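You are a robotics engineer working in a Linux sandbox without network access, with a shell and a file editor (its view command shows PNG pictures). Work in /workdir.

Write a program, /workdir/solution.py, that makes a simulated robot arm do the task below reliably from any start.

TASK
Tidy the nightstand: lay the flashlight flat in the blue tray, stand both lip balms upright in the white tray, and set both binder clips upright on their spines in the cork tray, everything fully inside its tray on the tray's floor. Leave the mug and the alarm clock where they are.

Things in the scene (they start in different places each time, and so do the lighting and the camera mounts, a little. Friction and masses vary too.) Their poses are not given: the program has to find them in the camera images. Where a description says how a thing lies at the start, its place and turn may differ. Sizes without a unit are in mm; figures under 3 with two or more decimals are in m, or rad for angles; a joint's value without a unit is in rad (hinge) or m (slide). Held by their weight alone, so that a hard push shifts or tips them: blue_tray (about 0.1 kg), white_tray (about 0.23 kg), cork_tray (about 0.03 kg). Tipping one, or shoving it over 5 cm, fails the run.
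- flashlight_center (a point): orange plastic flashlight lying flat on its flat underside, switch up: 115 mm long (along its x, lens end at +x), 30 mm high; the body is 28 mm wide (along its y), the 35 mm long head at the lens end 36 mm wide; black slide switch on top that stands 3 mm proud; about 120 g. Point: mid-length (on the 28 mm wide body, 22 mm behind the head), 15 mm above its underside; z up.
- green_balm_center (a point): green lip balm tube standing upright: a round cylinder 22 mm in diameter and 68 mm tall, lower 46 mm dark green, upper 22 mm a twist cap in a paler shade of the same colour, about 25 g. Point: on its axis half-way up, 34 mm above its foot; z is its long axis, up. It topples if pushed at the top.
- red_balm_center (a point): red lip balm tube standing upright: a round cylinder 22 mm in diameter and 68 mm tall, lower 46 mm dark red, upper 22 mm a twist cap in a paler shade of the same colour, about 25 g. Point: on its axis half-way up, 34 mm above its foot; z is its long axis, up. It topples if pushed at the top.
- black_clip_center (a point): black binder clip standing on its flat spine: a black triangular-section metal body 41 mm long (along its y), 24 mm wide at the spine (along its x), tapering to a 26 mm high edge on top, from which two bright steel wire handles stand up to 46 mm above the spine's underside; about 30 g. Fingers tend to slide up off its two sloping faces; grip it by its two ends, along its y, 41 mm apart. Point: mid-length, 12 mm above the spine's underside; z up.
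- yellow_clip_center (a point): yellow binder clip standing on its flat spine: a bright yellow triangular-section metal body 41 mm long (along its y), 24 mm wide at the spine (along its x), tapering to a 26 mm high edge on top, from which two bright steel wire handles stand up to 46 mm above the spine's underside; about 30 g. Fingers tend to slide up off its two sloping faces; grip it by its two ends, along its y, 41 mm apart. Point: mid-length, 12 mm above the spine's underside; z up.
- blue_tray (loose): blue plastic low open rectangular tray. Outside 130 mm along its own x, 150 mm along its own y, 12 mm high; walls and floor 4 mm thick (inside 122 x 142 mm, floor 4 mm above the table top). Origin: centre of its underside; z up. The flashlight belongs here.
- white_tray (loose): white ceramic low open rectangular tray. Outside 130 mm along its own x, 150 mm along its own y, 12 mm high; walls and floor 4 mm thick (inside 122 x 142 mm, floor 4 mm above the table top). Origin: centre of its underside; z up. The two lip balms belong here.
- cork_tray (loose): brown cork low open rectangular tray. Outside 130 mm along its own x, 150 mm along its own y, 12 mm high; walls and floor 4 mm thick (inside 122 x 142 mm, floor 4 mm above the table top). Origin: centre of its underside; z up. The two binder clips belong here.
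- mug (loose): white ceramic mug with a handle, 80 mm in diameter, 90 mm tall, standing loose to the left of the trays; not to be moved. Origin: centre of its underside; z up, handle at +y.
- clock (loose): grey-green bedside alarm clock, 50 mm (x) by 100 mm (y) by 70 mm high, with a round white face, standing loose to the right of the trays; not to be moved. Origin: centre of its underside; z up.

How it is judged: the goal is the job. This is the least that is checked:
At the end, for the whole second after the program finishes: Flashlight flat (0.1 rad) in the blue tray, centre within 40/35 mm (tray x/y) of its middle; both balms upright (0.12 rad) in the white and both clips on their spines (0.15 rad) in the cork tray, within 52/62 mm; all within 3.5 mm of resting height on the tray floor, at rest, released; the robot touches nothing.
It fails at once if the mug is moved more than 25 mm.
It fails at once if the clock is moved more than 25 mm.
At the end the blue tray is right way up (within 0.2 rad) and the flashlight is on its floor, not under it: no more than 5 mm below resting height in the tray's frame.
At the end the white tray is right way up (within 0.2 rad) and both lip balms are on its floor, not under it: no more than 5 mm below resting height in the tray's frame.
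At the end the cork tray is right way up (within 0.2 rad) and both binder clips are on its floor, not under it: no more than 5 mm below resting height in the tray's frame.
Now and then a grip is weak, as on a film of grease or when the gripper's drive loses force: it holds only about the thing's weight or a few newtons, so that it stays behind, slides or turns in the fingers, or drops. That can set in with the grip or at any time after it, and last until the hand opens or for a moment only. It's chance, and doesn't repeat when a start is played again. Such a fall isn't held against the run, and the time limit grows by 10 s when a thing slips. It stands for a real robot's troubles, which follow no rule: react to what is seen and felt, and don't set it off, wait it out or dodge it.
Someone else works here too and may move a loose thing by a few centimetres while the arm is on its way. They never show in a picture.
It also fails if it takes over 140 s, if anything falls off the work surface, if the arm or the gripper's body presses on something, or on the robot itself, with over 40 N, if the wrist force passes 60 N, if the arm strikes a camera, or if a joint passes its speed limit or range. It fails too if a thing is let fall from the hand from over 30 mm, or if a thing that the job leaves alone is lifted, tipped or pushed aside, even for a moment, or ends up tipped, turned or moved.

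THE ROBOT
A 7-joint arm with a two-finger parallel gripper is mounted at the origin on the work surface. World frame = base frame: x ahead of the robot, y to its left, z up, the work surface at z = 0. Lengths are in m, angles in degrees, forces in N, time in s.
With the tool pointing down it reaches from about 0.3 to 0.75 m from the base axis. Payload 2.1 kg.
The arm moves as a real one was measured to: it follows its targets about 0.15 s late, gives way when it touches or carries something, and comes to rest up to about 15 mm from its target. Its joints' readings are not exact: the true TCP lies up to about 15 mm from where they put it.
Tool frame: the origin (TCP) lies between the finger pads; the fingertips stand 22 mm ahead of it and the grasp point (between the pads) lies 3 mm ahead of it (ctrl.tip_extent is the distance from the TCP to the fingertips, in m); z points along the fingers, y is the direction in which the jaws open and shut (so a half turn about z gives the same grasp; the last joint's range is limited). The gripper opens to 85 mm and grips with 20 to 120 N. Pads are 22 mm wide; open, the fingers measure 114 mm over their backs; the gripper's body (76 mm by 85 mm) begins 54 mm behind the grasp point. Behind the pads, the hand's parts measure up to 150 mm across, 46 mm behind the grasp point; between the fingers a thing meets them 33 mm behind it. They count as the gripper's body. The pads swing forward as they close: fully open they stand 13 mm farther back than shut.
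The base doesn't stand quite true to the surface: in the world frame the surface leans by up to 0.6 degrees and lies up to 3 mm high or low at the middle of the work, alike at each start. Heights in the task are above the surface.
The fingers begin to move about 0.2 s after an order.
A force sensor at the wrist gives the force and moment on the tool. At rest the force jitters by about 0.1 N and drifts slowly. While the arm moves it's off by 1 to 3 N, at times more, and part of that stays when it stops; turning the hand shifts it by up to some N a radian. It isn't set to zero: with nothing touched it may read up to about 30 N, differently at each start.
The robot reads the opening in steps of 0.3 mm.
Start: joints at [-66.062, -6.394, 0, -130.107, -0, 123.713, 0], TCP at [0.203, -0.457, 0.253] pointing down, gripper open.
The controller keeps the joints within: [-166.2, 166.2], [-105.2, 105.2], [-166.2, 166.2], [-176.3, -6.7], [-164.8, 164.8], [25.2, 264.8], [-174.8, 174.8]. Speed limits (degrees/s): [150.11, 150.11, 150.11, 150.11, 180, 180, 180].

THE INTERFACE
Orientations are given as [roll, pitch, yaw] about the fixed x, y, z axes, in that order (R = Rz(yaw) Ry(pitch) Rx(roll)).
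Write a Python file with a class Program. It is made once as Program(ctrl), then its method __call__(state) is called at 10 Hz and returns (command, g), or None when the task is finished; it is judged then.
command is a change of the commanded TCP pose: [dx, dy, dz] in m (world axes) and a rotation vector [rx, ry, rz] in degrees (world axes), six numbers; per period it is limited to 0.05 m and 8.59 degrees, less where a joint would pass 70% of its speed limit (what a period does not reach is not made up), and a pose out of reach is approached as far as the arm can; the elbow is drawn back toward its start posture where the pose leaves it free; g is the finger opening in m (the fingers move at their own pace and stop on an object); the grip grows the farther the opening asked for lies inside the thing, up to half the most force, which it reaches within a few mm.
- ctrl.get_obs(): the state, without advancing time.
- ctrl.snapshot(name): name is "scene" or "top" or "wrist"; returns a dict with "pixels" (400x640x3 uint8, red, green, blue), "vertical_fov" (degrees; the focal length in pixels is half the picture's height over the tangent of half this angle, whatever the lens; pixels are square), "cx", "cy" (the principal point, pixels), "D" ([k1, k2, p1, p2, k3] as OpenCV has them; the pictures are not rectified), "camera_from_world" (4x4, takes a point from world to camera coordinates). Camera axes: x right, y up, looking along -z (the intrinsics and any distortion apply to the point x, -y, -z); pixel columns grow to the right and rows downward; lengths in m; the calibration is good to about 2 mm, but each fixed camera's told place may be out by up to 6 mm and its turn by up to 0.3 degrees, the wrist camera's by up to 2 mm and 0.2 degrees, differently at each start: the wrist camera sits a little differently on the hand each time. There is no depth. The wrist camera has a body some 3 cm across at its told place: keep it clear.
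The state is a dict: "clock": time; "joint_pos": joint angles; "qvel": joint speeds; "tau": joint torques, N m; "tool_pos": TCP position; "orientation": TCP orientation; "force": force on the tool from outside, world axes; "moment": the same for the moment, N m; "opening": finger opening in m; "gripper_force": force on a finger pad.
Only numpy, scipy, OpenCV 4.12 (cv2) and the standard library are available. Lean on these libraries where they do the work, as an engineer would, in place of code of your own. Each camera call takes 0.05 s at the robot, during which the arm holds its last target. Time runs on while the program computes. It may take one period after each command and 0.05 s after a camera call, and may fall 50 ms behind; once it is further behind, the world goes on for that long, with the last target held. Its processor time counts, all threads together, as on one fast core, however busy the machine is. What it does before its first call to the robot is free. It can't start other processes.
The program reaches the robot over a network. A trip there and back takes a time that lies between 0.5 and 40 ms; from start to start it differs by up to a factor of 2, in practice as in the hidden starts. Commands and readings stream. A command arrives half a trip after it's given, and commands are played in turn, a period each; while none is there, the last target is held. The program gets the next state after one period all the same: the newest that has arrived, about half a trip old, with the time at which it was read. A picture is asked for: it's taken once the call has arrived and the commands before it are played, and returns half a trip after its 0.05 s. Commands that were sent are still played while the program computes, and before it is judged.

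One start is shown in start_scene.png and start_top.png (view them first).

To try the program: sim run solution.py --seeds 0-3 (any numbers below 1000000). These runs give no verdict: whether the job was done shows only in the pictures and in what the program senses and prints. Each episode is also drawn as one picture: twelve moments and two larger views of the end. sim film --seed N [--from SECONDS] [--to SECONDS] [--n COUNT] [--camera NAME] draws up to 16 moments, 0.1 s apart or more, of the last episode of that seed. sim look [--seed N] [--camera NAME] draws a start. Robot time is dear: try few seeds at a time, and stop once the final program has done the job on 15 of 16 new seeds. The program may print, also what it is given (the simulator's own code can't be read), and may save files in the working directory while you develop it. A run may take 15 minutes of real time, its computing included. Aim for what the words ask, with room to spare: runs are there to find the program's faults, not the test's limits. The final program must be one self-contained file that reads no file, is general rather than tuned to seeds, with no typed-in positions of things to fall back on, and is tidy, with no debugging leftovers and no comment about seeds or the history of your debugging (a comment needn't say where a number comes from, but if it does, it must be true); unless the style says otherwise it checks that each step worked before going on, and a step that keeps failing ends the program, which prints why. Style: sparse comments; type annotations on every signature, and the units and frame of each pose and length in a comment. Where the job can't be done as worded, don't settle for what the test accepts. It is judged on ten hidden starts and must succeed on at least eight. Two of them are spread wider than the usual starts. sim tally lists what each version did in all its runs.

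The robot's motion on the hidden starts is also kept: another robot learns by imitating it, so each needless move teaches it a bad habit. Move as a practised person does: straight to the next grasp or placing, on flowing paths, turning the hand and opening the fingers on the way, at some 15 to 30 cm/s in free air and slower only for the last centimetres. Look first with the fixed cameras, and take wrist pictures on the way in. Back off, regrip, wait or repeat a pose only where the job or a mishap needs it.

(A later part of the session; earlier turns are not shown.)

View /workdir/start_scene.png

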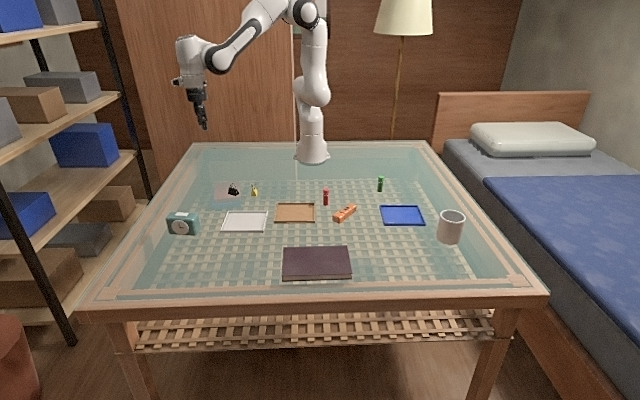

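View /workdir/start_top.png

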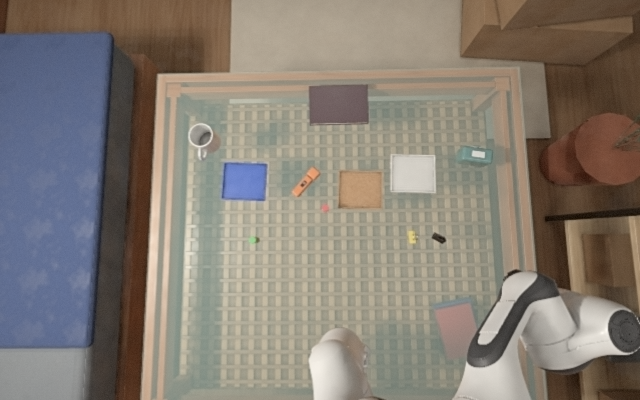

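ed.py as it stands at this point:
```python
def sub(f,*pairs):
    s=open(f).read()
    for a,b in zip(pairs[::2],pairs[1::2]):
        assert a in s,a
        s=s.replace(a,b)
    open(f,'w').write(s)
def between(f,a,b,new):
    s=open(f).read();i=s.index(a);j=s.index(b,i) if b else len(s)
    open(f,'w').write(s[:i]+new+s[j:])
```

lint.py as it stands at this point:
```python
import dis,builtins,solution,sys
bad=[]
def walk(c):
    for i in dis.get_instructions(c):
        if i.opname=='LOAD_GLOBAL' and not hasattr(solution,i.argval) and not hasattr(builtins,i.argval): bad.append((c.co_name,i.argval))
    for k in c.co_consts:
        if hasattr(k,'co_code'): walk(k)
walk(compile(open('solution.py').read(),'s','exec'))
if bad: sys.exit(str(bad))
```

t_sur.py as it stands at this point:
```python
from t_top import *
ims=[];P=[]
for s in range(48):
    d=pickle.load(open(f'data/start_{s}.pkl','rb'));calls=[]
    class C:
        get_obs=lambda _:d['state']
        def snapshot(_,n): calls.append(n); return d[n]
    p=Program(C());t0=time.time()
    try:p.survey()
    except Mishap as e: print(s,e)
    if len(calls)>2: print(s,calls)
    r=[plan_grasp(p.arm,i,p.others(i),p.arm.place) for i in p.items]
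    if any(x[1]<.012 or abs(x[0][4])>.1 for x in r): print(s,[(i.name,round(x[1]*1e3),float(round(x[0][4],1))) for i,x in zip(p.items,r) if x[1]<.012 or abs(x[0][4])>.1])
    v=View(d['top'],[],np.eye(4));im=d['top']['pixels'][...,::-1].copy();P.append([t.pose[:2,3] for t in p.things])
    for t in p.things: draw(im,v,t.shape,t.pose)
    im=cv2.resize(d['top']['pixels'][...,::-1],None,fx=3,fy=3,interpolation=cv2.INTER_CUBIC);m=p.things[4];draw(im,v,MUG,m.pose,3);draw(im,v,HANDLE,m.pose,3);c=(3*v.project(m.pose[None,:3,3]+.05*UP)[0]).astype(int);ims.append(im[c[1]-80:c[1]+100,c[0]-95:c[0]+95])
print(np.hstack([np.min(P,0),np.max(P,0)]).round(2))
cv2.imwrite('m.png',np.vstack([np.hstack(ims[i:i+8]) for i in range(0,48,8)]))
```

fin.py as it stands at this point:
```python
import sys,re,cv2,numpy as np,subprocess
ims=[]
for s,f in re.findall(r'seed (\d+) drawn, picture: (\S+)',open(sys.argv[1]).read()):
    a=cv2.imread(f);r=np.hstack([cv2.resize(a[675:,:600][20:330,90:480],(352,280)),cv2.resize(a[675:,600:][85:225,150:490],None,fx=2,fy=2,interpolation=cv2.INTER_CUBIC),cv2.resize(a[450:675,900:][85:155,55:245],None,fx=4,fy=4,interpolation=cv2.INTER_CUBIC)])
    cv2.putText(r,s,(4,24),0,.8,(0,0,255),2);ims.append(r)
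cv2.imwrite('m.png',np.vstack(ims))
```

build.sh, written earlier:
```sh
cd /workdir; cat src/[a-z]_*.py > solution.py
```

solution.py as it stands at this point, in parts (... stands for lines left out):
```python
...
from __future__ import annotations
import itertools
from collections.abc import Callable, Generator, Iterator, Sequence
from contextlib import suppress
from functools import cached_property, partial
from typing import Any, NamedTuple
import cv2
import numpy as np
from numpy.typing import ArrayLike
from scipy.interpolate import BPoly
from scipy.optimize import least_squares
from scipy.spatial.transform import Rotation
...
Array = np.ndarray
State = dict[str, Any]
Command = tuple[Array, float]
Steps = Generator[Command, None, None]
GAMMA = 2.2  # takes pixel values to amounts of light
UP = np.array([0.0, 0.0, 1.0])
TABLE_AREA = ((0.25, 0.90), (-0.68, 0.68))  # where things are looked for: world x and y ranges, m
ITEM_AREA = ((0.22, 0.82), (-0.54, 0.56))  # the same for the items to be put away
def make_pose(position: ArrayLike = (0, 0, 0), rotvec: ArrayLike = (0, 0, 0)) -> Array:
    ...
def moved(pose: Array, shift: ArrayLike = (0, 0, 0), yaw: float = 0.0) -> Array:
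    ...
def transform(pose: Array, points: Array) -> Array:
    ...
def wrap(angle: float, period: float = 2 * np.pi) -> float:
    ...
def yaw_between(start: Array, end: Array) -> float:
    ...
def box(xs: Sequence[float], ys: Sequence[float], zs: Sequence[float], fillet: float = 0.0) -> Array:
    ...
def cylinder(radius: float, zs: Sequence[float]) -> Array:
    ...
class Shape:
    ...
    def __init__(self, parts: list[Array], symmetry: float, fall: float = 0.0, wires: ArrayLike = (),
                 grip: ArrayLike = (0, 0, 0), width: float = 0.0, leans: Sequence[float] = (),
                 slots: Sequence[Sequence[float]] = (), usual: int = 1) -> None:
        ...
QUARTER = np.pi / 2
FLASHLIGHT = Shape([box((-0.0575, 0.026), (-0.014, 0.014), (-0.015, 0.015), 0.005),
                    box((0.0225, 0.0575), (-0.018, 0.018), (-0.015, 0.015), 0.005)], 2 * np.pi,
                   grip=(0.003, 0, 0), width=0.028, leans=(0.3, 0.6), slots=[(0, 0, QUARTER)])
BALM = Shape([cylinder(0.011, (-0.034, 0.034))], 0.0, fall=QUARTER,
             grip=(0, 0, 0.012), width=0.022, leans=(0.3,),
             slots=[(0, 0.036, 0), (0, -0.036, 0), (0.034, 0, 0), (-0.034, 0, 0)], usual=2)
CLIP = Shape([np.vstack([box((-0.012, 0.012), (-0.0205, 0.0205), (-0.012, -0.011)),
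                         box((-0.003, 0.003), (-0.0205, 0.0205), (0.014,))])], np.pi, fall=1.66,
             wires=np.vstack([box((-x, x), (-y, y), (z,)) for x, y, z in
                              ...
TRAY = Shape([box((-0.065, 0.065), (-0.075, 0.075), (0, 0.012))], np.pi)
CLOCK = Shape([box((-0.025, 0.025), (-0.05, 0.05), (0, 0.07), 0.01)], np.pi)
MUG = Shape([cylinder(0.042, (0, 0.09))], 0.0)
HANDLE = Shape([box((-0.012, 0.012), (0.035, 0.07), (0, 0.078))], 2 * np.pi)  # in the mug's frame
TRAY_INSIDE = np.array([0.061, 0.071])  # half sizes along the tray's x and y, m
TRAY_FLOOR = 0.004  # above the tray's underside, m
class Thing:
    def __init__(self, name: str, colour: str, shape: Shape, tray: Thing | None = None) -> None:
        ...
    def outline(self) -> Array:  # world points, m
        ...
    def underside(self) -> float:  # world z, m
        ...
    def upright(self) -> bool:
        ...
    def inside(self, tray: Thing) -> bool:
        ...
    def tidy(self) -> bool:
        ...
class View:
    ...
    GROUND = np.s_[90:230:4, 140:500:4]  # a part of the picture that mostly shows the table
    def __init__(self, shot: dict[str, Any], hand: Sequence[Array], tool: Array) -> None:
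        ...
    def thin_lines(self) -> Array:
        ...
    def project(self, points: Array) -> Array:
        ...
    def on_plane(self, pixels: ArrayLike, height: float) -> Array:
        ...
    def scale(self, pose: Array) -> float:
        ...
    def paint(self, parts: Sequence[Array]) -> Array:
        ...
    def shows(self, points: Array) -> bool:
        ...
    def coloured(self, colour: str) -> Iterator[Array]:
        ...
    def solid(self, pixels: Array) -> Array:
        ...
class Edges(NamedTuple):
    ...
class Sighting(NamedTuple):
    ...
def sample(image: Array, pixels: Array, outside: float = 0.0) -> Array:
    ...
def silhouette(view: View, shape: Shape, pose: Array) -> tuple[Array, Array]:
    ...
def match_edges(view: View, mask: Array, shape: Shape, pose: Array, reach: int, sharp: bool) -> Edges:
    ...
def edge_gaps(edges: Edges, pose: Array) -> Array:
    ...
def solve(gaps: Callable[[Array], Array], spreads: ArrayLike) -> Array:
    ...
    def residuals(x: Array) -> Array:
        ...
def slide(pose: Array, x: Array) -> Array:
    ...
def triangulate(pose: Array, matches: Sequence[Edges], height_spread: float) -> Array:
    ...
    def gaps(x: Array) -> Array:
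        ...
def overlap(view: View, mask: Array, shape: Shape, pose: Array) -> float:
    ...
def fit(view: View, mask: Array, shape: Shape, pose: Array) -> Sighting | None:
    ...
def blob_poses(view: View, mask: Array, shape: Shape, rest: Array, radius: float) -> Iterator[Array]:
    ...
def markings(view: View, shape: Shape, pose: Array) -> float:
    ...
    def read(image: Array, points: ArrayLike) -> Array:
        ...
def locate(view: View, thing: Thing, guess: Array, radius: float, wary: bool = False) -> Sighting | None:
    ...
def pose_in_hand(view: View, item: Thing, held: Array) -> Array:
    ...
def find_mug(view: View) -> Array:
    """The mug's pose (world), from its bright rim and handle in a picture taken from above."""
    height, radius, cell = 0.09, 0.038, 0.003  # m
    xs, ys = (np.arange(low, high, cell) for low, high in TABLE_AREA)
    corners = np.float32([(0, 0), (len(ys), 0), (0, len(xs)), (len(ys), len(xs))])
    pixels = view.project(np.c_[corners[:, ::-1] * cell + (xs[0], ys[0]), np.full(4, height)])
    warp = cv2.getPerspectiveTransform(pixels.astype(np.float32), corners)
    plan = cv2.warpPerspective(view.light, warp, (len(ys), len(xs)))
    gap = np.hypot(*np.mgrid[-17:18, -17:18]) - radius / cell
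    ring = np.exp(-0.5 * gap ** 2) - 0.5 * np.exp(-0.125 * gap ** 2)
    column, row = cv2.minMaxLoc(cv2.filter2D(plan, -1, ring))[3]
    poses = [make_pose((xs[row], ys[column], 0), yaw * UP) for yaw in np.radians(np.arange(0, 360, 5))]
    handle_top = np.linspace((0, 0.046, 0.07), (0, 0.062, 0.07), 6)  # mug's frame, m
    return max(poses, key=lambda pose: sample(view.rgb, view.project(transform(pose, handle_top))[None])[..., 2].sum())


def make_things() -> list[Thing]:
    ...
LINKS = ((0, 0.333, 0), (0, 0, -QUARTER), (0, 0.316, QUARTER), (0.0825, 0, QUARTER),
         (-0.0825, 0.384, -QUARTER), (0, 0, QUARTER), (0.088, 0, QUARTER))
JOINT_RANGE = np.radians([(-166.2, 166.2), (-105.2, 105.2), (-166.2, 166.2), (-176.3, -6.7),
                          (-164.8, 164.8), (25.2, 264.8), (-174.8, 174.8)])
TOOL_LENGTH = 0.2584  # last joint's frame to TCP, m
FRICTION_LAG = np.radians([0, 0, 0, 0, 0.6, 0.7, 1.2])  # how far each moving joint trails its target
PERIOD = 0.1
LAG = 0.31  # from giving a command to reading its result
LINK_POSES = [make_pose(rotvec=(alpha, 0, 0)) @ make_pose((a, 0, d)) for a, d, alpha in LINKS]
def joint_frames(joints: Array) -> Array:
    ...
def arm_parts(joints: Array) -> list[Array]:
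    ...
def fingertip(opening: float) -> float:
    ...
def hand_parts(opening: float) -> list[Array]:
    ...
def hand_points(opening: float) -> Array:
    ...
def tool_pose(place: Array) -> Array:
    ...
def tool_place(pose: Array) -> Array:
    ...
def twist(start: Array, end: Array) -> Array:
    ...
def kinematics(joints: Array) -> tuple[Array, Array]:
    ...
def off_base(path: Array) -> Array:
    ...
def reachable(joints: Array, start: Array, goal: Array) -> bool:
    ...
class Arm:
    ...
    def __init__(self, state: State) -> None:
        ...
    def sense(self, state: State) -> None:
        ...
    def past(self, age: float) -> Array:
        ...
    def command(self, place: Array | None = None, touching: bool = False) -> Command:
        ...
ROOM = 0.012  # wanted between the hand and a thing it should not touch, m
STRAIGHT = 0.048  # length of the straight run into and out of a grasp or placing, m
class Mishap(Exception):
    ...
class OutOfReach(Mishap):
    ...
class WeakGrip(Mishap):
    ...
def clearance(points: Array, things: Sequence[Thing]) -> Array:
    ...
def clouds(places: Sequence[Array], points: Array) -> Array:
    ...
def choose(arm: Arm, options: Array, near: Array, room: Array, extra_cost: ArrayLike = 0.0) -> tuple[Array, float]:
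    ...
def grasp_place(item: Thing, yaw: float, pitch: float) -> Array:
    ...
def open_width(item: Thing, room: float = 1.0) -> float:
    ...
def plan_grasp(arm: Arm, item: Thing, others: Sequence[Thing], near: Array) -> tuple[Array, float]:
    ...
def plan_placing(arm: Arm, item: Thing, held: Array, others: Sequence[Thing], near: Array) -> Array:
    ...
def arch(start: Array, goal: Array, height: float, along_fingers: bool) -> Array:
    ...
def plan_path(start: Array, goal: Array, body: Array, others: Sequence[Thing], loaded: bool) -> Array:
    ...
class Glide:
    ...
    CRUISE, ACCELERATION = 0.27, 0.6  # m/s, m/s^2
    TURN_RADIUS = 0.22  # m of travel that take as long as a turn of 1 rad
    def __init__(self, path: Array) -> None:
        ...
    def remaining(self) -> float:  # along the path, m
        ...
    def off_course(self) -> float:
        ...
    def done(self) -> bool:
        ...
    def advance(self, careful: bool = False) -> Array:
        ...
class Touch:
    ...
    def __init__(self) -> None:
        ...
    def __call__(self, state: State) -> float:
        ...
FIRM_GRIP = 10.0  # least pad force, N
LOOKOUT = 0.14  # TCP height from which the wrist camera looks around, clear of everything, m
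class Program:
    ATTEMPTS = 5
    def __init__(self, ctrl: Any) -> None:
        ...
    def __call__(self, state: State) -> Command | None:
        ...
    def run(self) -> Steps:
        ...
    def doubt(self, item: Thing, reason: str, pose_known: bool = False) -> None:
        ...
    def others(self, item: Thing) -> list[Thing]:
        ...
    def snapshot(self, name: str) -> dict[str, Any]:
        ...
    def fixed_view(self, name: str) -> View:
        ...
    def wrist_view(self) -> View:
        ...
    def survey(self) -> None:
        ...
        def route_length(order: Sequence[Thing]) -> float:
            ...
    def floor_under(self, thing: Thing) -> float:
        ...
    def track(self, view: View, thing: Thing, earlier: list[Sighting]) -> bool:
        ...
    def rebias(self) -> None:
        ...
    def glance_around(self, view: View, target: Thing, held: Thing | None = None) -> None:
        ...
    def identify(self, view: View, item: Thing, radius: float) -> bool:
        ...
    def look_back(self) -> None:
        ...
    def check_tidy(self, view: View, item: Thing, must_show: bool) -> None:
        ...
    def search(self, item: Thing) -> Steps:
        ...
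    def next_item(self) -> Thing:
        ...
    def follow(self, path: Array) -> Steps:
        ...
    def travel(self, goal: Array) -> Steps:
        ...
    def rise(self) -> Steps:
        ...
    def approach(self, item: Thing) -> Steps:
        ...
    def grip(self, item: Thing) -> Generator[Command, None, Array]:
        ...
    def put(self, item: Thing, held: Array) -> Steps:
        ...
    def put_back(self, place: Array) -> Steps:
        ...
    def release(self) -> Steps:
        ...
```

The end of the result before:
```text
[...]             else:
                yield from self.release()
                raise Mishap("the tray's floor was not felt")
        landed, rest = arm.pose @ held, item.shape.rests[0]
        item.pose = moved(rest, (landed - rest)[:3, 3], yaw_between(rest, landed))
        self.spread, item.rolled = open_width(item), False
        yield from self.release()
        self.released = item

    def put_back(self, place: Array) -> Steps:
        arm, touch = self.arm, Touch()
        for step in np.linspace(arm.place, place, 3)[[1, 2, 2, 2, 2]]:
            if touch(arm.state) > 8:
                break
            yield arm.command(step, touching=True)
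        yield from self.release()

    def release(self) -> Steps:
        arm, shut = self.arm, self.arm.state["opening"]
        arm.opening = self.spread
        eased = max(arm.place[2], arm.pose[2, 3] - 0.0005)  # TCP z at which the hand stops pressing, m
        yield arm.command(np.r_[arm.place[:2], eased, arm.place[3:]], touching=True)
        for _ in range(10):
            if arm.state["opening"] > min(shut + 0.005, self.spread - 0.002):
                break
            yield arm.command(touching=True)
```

```bash
cd /workdir; python3 - <<'E'
from ed import *
sub('src/a_vision.py',"""    poses = [make_pose((xs[row], ys[column], 0), yaw * UP) for yaw in np.radians(np.arange(0, 360, 5))]
""","""    yaws = np.radians(np.arange(0, 211, 5))  # a handle that points away from the robot is not in the hand's way
    poses = [make_pose((xs[row], ys[column], 0), yaw * UP) for yaw in yaws]
""")
E
sh build.sh; python3 lint.py; awk 'length>120{print FNR}' solution.py; python3 t_sur.py; md5sum solution.py
```

View /workdir/m.png

```text
2 [('black clip', 12, 0.0)]
8 [('red balm', 11, 0.0), ('yellow clip', 17, -0.3)]
10 [('yellow clip', 18, -0.3)]
14 [('flashlight', 11, 0.0), ('black clip', 11, 0.0)]
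15 [('flashlight', 4, 0.0)]
18 [('yellow clip', 5, 0.0)]
19 [('flashlight', 11, 0.0), ('yellow clip', 15, -0.3)]
20 [('flashlight', 20, 0.3)]
23 [('black clip', 11, 0.0), ('yellow clip', 13, 0.3)]
25 [('flashlight', 10, -0.3), ('red balm', 12, 0.0), ('yellow clip', 11, 0.0)]
27 [('black clip', 22, 0.3)]
28 [('black clip', 0, 0.0)]
31 [('black clip', 11, 0.0)]
44 [('flashlight', 2, 0.0), ('black clip', 11, 0.0)]
45 [('yellow clip', 15, -0.3)]
[[ 0.51 -0.34  0.7   0.35]
 [ 0.48 -0.35  0.71  0.36]
 [ 0.49 -0.36  0.69  0.37]
 [ 0.55 -0.58  0.75 -0.41]
 [ 0.56  0.4   0.71  0.52]
 [ 0.56  0.4   0.71  0.52]
 [ 0.34 -0.42  0.57  0.41]
 [ 0.36 -0.39  0.56  0.43]
 [ 0.36 -0.43  0.56  0.39]
 [ 0.32 -0.43  0.57  0.4 ]
 [ 0.33 -0.36  0.55  0.36]]
5b42bef28a5f4922b0d93fde2aaa8eaa  solution.py
```

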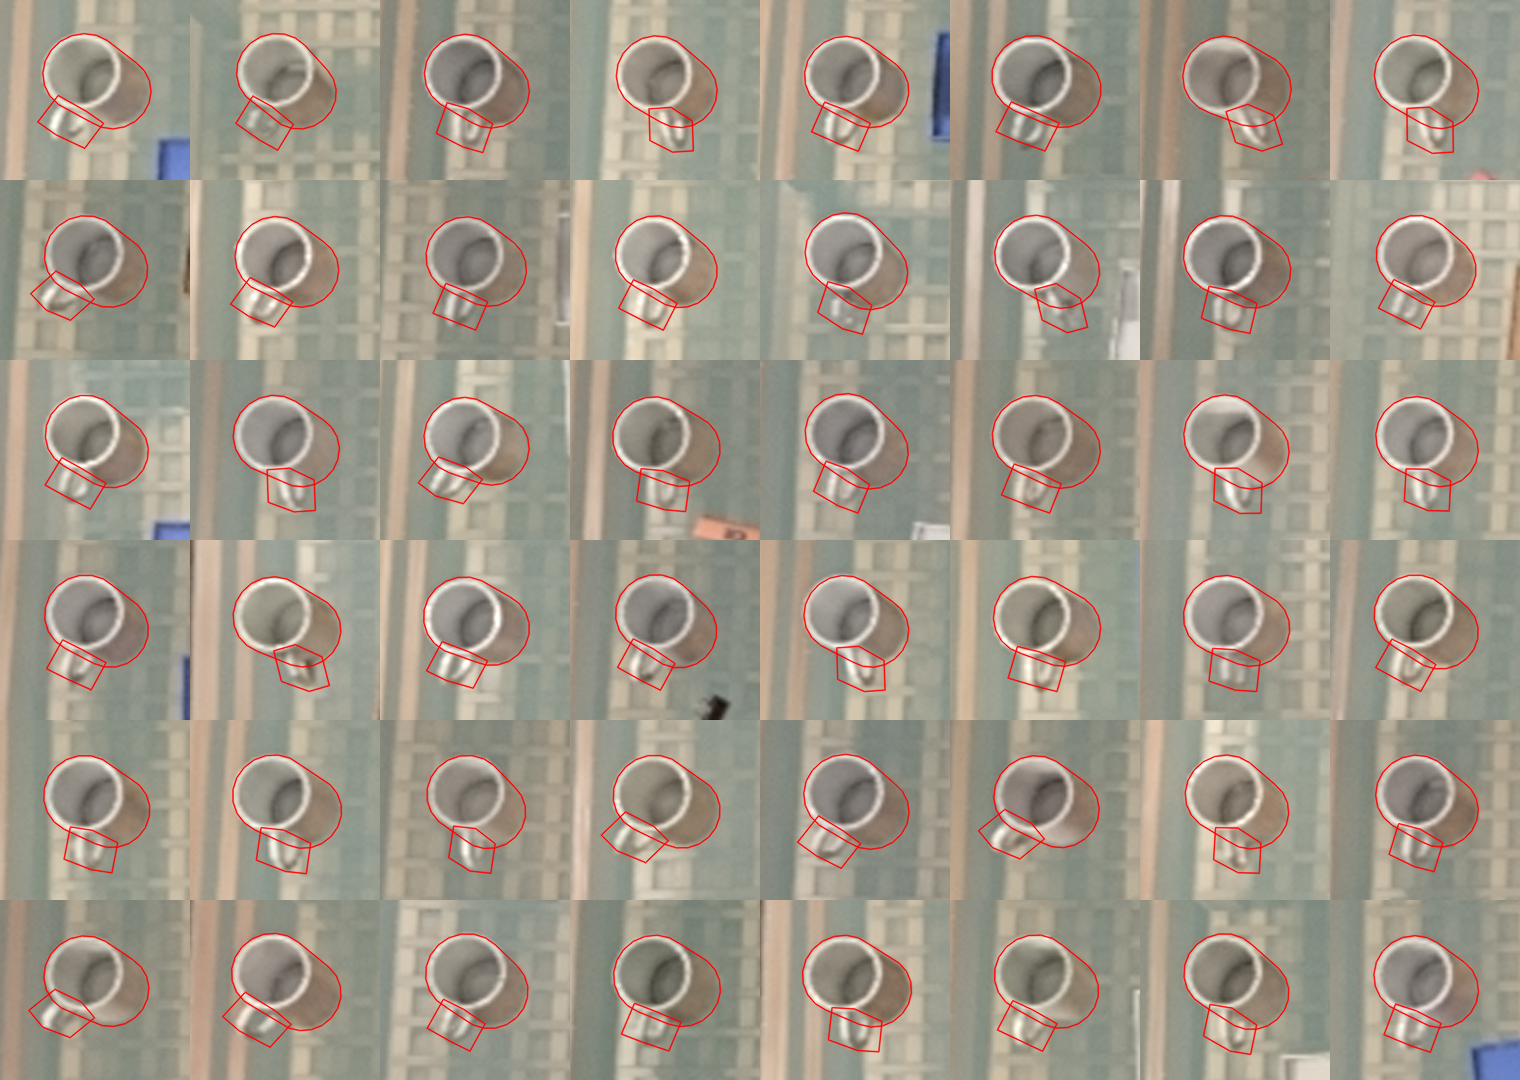

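```bash
cd /workdir; sim run solution.py --seeds 200-204 | sed 's/(forces.*limit)//' | tee g1.txt; python3 fin.py g1.txt
```

View /workdir/m.png

```text
seed 200: ran (38.45 s, 0.31 s of it while the program computed)
  peaks : {'wrist_N': 9.74, 'joint_speed': 0.45}
  printed:
    Everything is in its tray.
seed 201: ran (38.37 s, 0.22 s of it while the program computed)
  peaks : {'wrist_N': 9.3, 'joint_speed': 0.44}
  printed:
    Everything is in its tray.
seed 202: ran (37.75 s, 0.21 s of it while the program computed)
  peaks : {'wrist_N': 8.99, 'joint_speed': 0.49}
  printed:
    Everything is in its tray.
seed 203: ran (37.75 s, 0.22 s of it while the program computed)
  peaks : {'wrist_N': 10.05, 'joint_speed': 0.5}; upsets: ['flashlight was moved 23 mm at 15.0 s']
  printed:
    Everything is in its tray.
seed 204: ran (40.44 s, 0.19 s of it while the program computed)
  peaks : {'wrist_N': 8.47, 'joint_speed': 0.49}
  printed:
    Everything is in its tray.
seed 200 drawn, picture: /workdir/pics/film_98_200.png
seed 201 drawn, picture: /workdir/pics/film_98_201.png
seed 202 drawn, picture: /workdir/pics/film_98_202.png
seed 203 drawn, picture: /workdir/pics/film_98_203.png
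seed 204 drawn, picture: /workdir/pics/film_98_204.png
5 run
```

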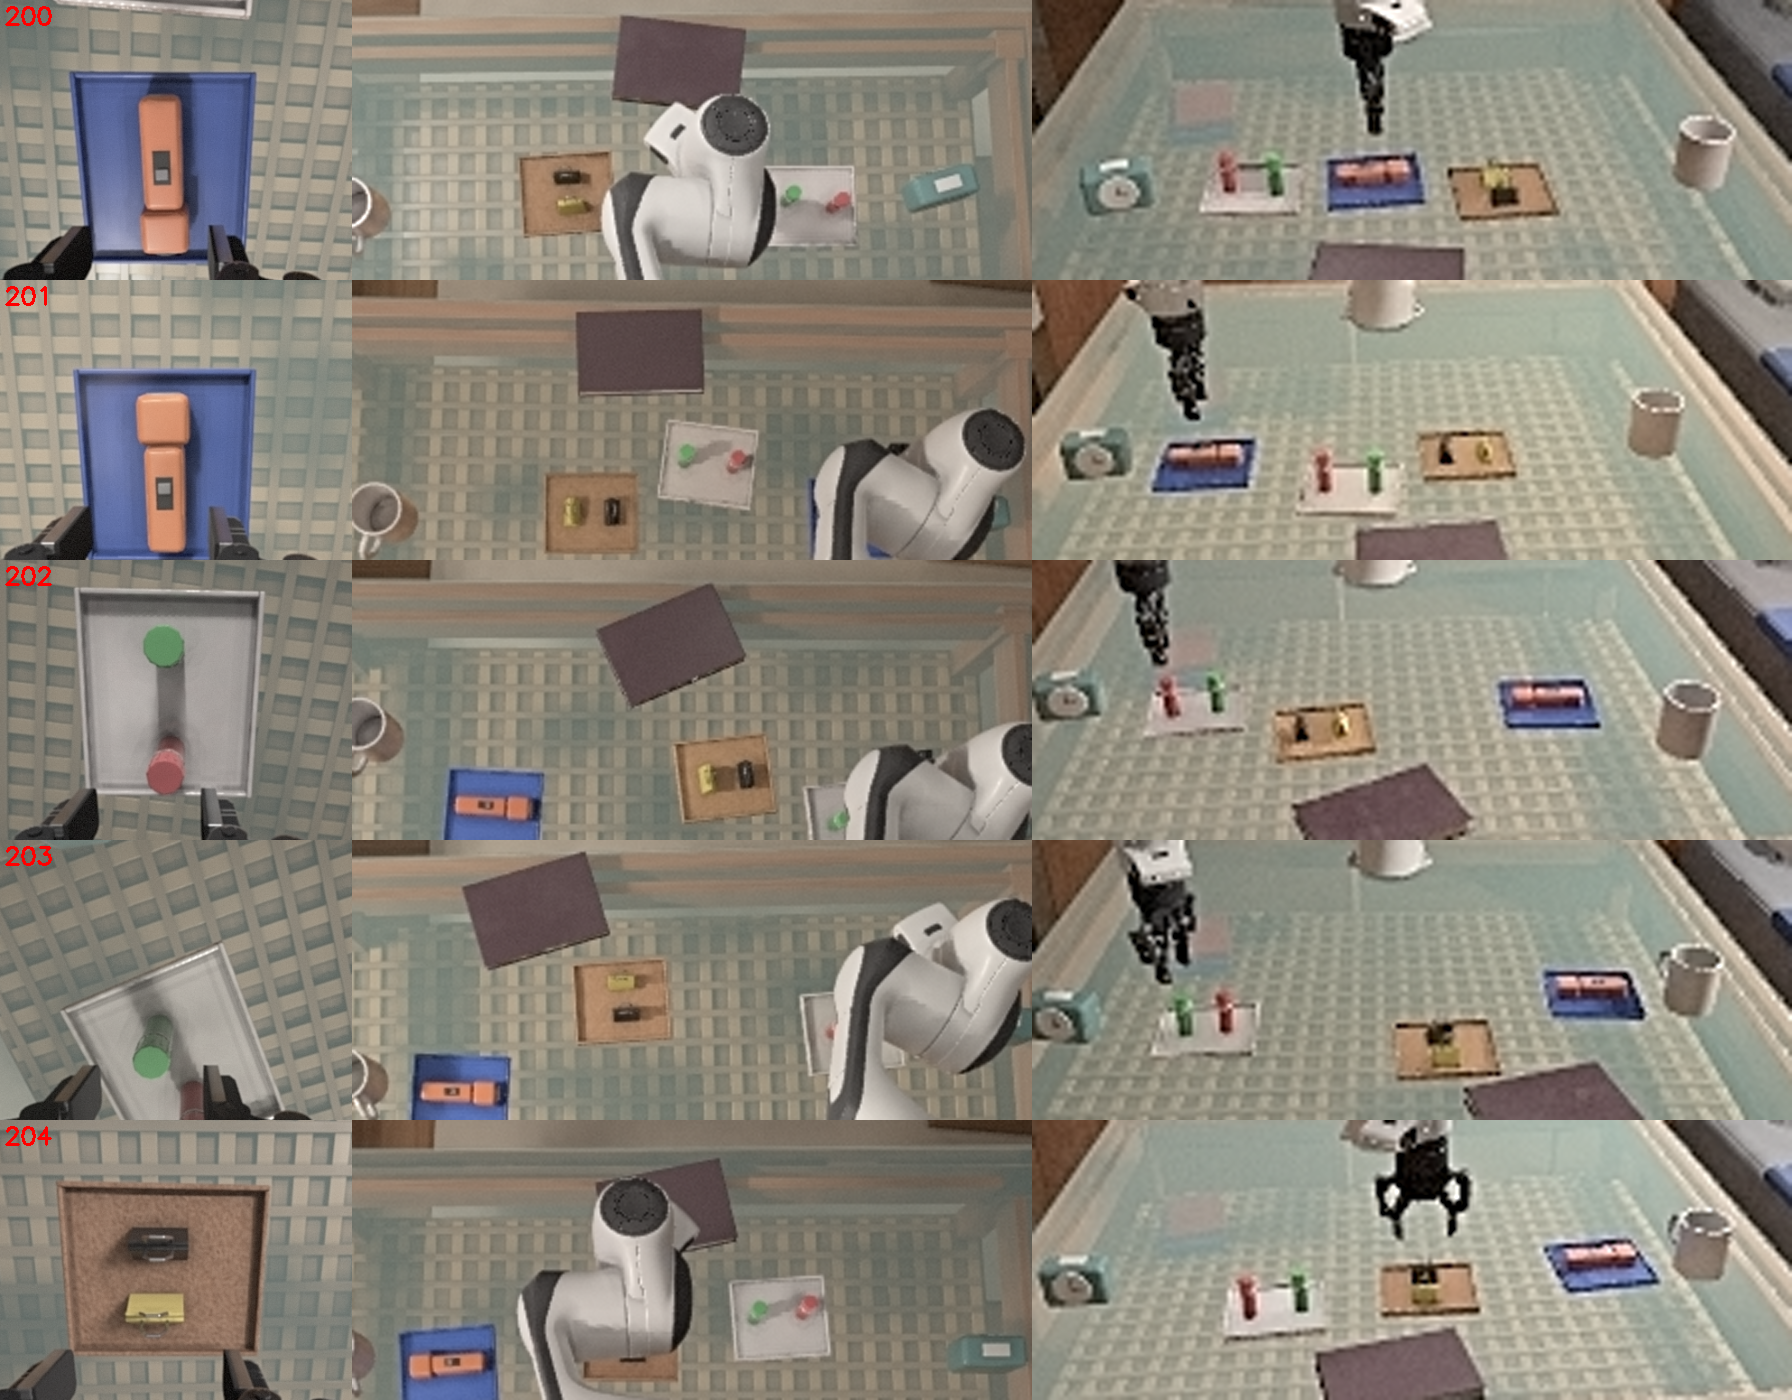

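```bash
cd /workdir; sim run solution.py --seeds 205-209 | sed 's/(forces.*limit)//' | tee g2.txt; python3 fin.py g2.txt
```

View /workdir/m.png

```text
seed 205: ran (38.03 s, 0.35 s of it while the program computed)
  peaks : {'wrist_N': 21.18, 'joint_speed': 0.47}; upsets: ['flashlight was moved 21 mm at 2.0 s']
  printed:
    Everything is in its tray.
seed 206: ran (40.92 s, 0.48 s of it while the program computed)
  peaks : {'wrist_N': 7.48, 'joint_speed': 0.44}; upsets: ['flashlight was moved 22 mm at 7.8 s']
  printed:
    Everything is in its tray.
seed 207: ran (39.46 s, 0.23 s of it while the program computed)
  peaks : {'wrist_N': 8.33, 'joint_speed': 0.44}; upsets: ['flashlight was moved 16 mm at 5.0 s']
  printed:
    Everything is in its tray.
seed 208: ran (36.23 s, 0.17 s of it while the program computed)
  peaks : {'wrist_N': 9.59, 'joint_speed': 0.48}
  printed:
    Everything is in its tray.
seed 209: ran (36.92 s, 0.28 s of it while the program computed)
  peaks : {'wrist_N': 8.75, 'joint_speed': 0.44}
  printed:
    Everything is in its tray.
seed 205 drawn, picture: /workdir/pics/film_103_205.png
seed 206 drawn, picture: /workdir/pics/film_103_206.png
seed 207 drawn, picture: /workdir/pics/film_103_207.png
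seed 208 drawn, picture: /workdir/pics/film_103_208.png
seed 209 drawn, picture: /workdir/pics/film_103_209.png
5 run
```

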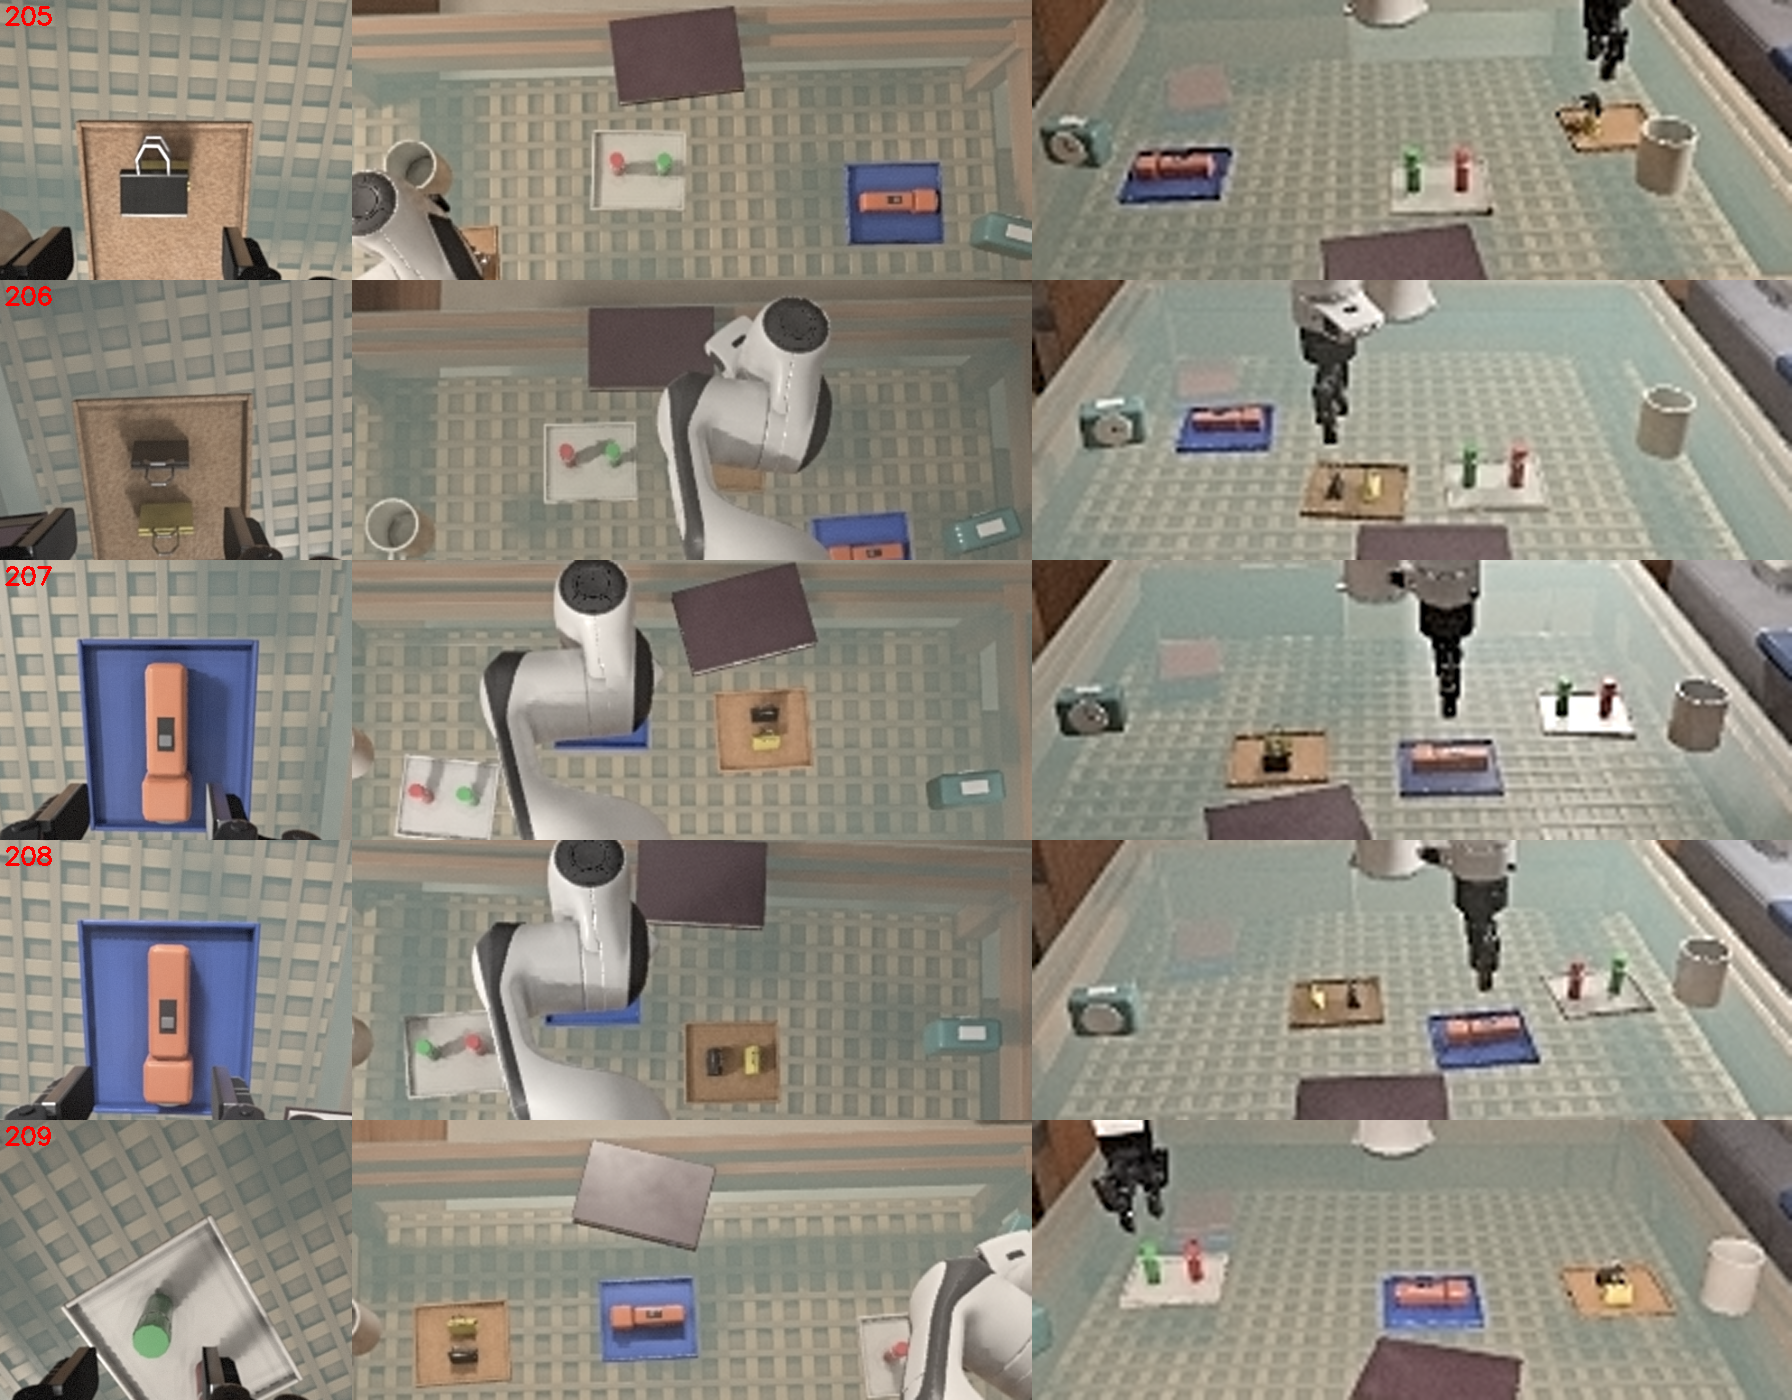

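```bash
cd /workdir; cat go.py summ.py t_replay.py; sim film --seed 205 --from 22 --to 38 --n 16 --camera wrist
```

View /workdir/pics/film_103_205.png

```text
import sys,os,re,subprocess,pickle
os.system('sh build.sh; cat solution.py dev_tail.py %s > dev.py'%(sys.argv[3] if len(sys.argv)>3 else ''))
assert not os.system('python3 lint.py')
t=subprocess.run(['sim','run','dev.py','--seeds',sys.argv[1]],capture_output=True,text=True); t=t.stdout+t.stderr
print(re.sub(r'\(forces.*limit\)|\n *printed:|\n *LOG \S+','',t))
for s,f in zip(re.findall(r'seed (\d+):',t),re.findall(r'LOG (\S+)',t)):
    if os.path.exists(f):
        os.rename(f,f'data/run_{s}.pkl')
        if sys.argv[2]=='v': print('\n'.join(pickle.load(open(f'data/run_{s}.pkl','rb'))['ev']))
import pickle,sys
for s in sys.argv[1:]:
    print('--',s)
    for e in pickle.load(open(f'data/run_{s}.pkl','rb'))['ev']:
        big=False
        if ' track' in e:
            v=[float(x) for x in e.split('[')[1].split(']')[0].split()]; big=max(map(abs,v))>14
        if big or any(k in e for k in ('held','placed','False','CHANGED','identify','pick')): print(e)
from t_top import *
np.set_printoptions(precision=1,suppress=True,linewidth=200)
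import collections
S=collections.defaultdict(list)
for s in sys.argv[1:]:
    d=pickle.load(open(f'data/run_{s}.pkl','rb'));T={t.name:t for t in make_things()};V={};H={}
    for j,name,b,a,r in d['tracks']:
        n,p,st,ph=d['pics'][j];t=T[name]
        if n!='wrist':continue
        tool=np.linalg.inv(p['camera_from_world'])@d['mount']
        if j not in V: V={j:View(p,[transform(tool,x) for x in hand_parts(st['opening'])],tool)}
        v=V[j];t0=time.time()
        if r=='hold':
            h=np.linalg.solve(tool,b)
            if H.get('j',-9)==j-1: h=H['h']
            H=dict(j=j,h=h);o=pose_in_hand(v,t,h)
            if t.shape is not CLIP: S['hold '+name].append((overlap(v,v.solid(next(v.coloured(t.colour))&(v.light>.2)),t.shape,tool@h),time.time()-t0))
            if o is not h: print(s,j,name,'CHANGED',twist(h,o)*(1e3,1e3,1e3,57,57,57))
            v.hidden|=v.paint([transform(tool@h,1.2*x) for x in t.shape.parts]);continue
        f=locate(v,t,b,.1)
        if f: S[name].append((f.score,time.time()-t0))
        if not f or np.linalg.norm((f.pose-a)[:2,3])>.005: print(s,j,name,'was',r,f and ('%.2f'%f.score,(f.pose-a)[:2,3]*1e3))
for k,x in S.items(): x=np.array(x);print(k,len(x),np.percentile(x[:,0],[0,10,50])*100,'ms',np.percentile(x[:,1],[50,90,100])*1e3)
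picture: /workdir/pics/part_2_205.png
```

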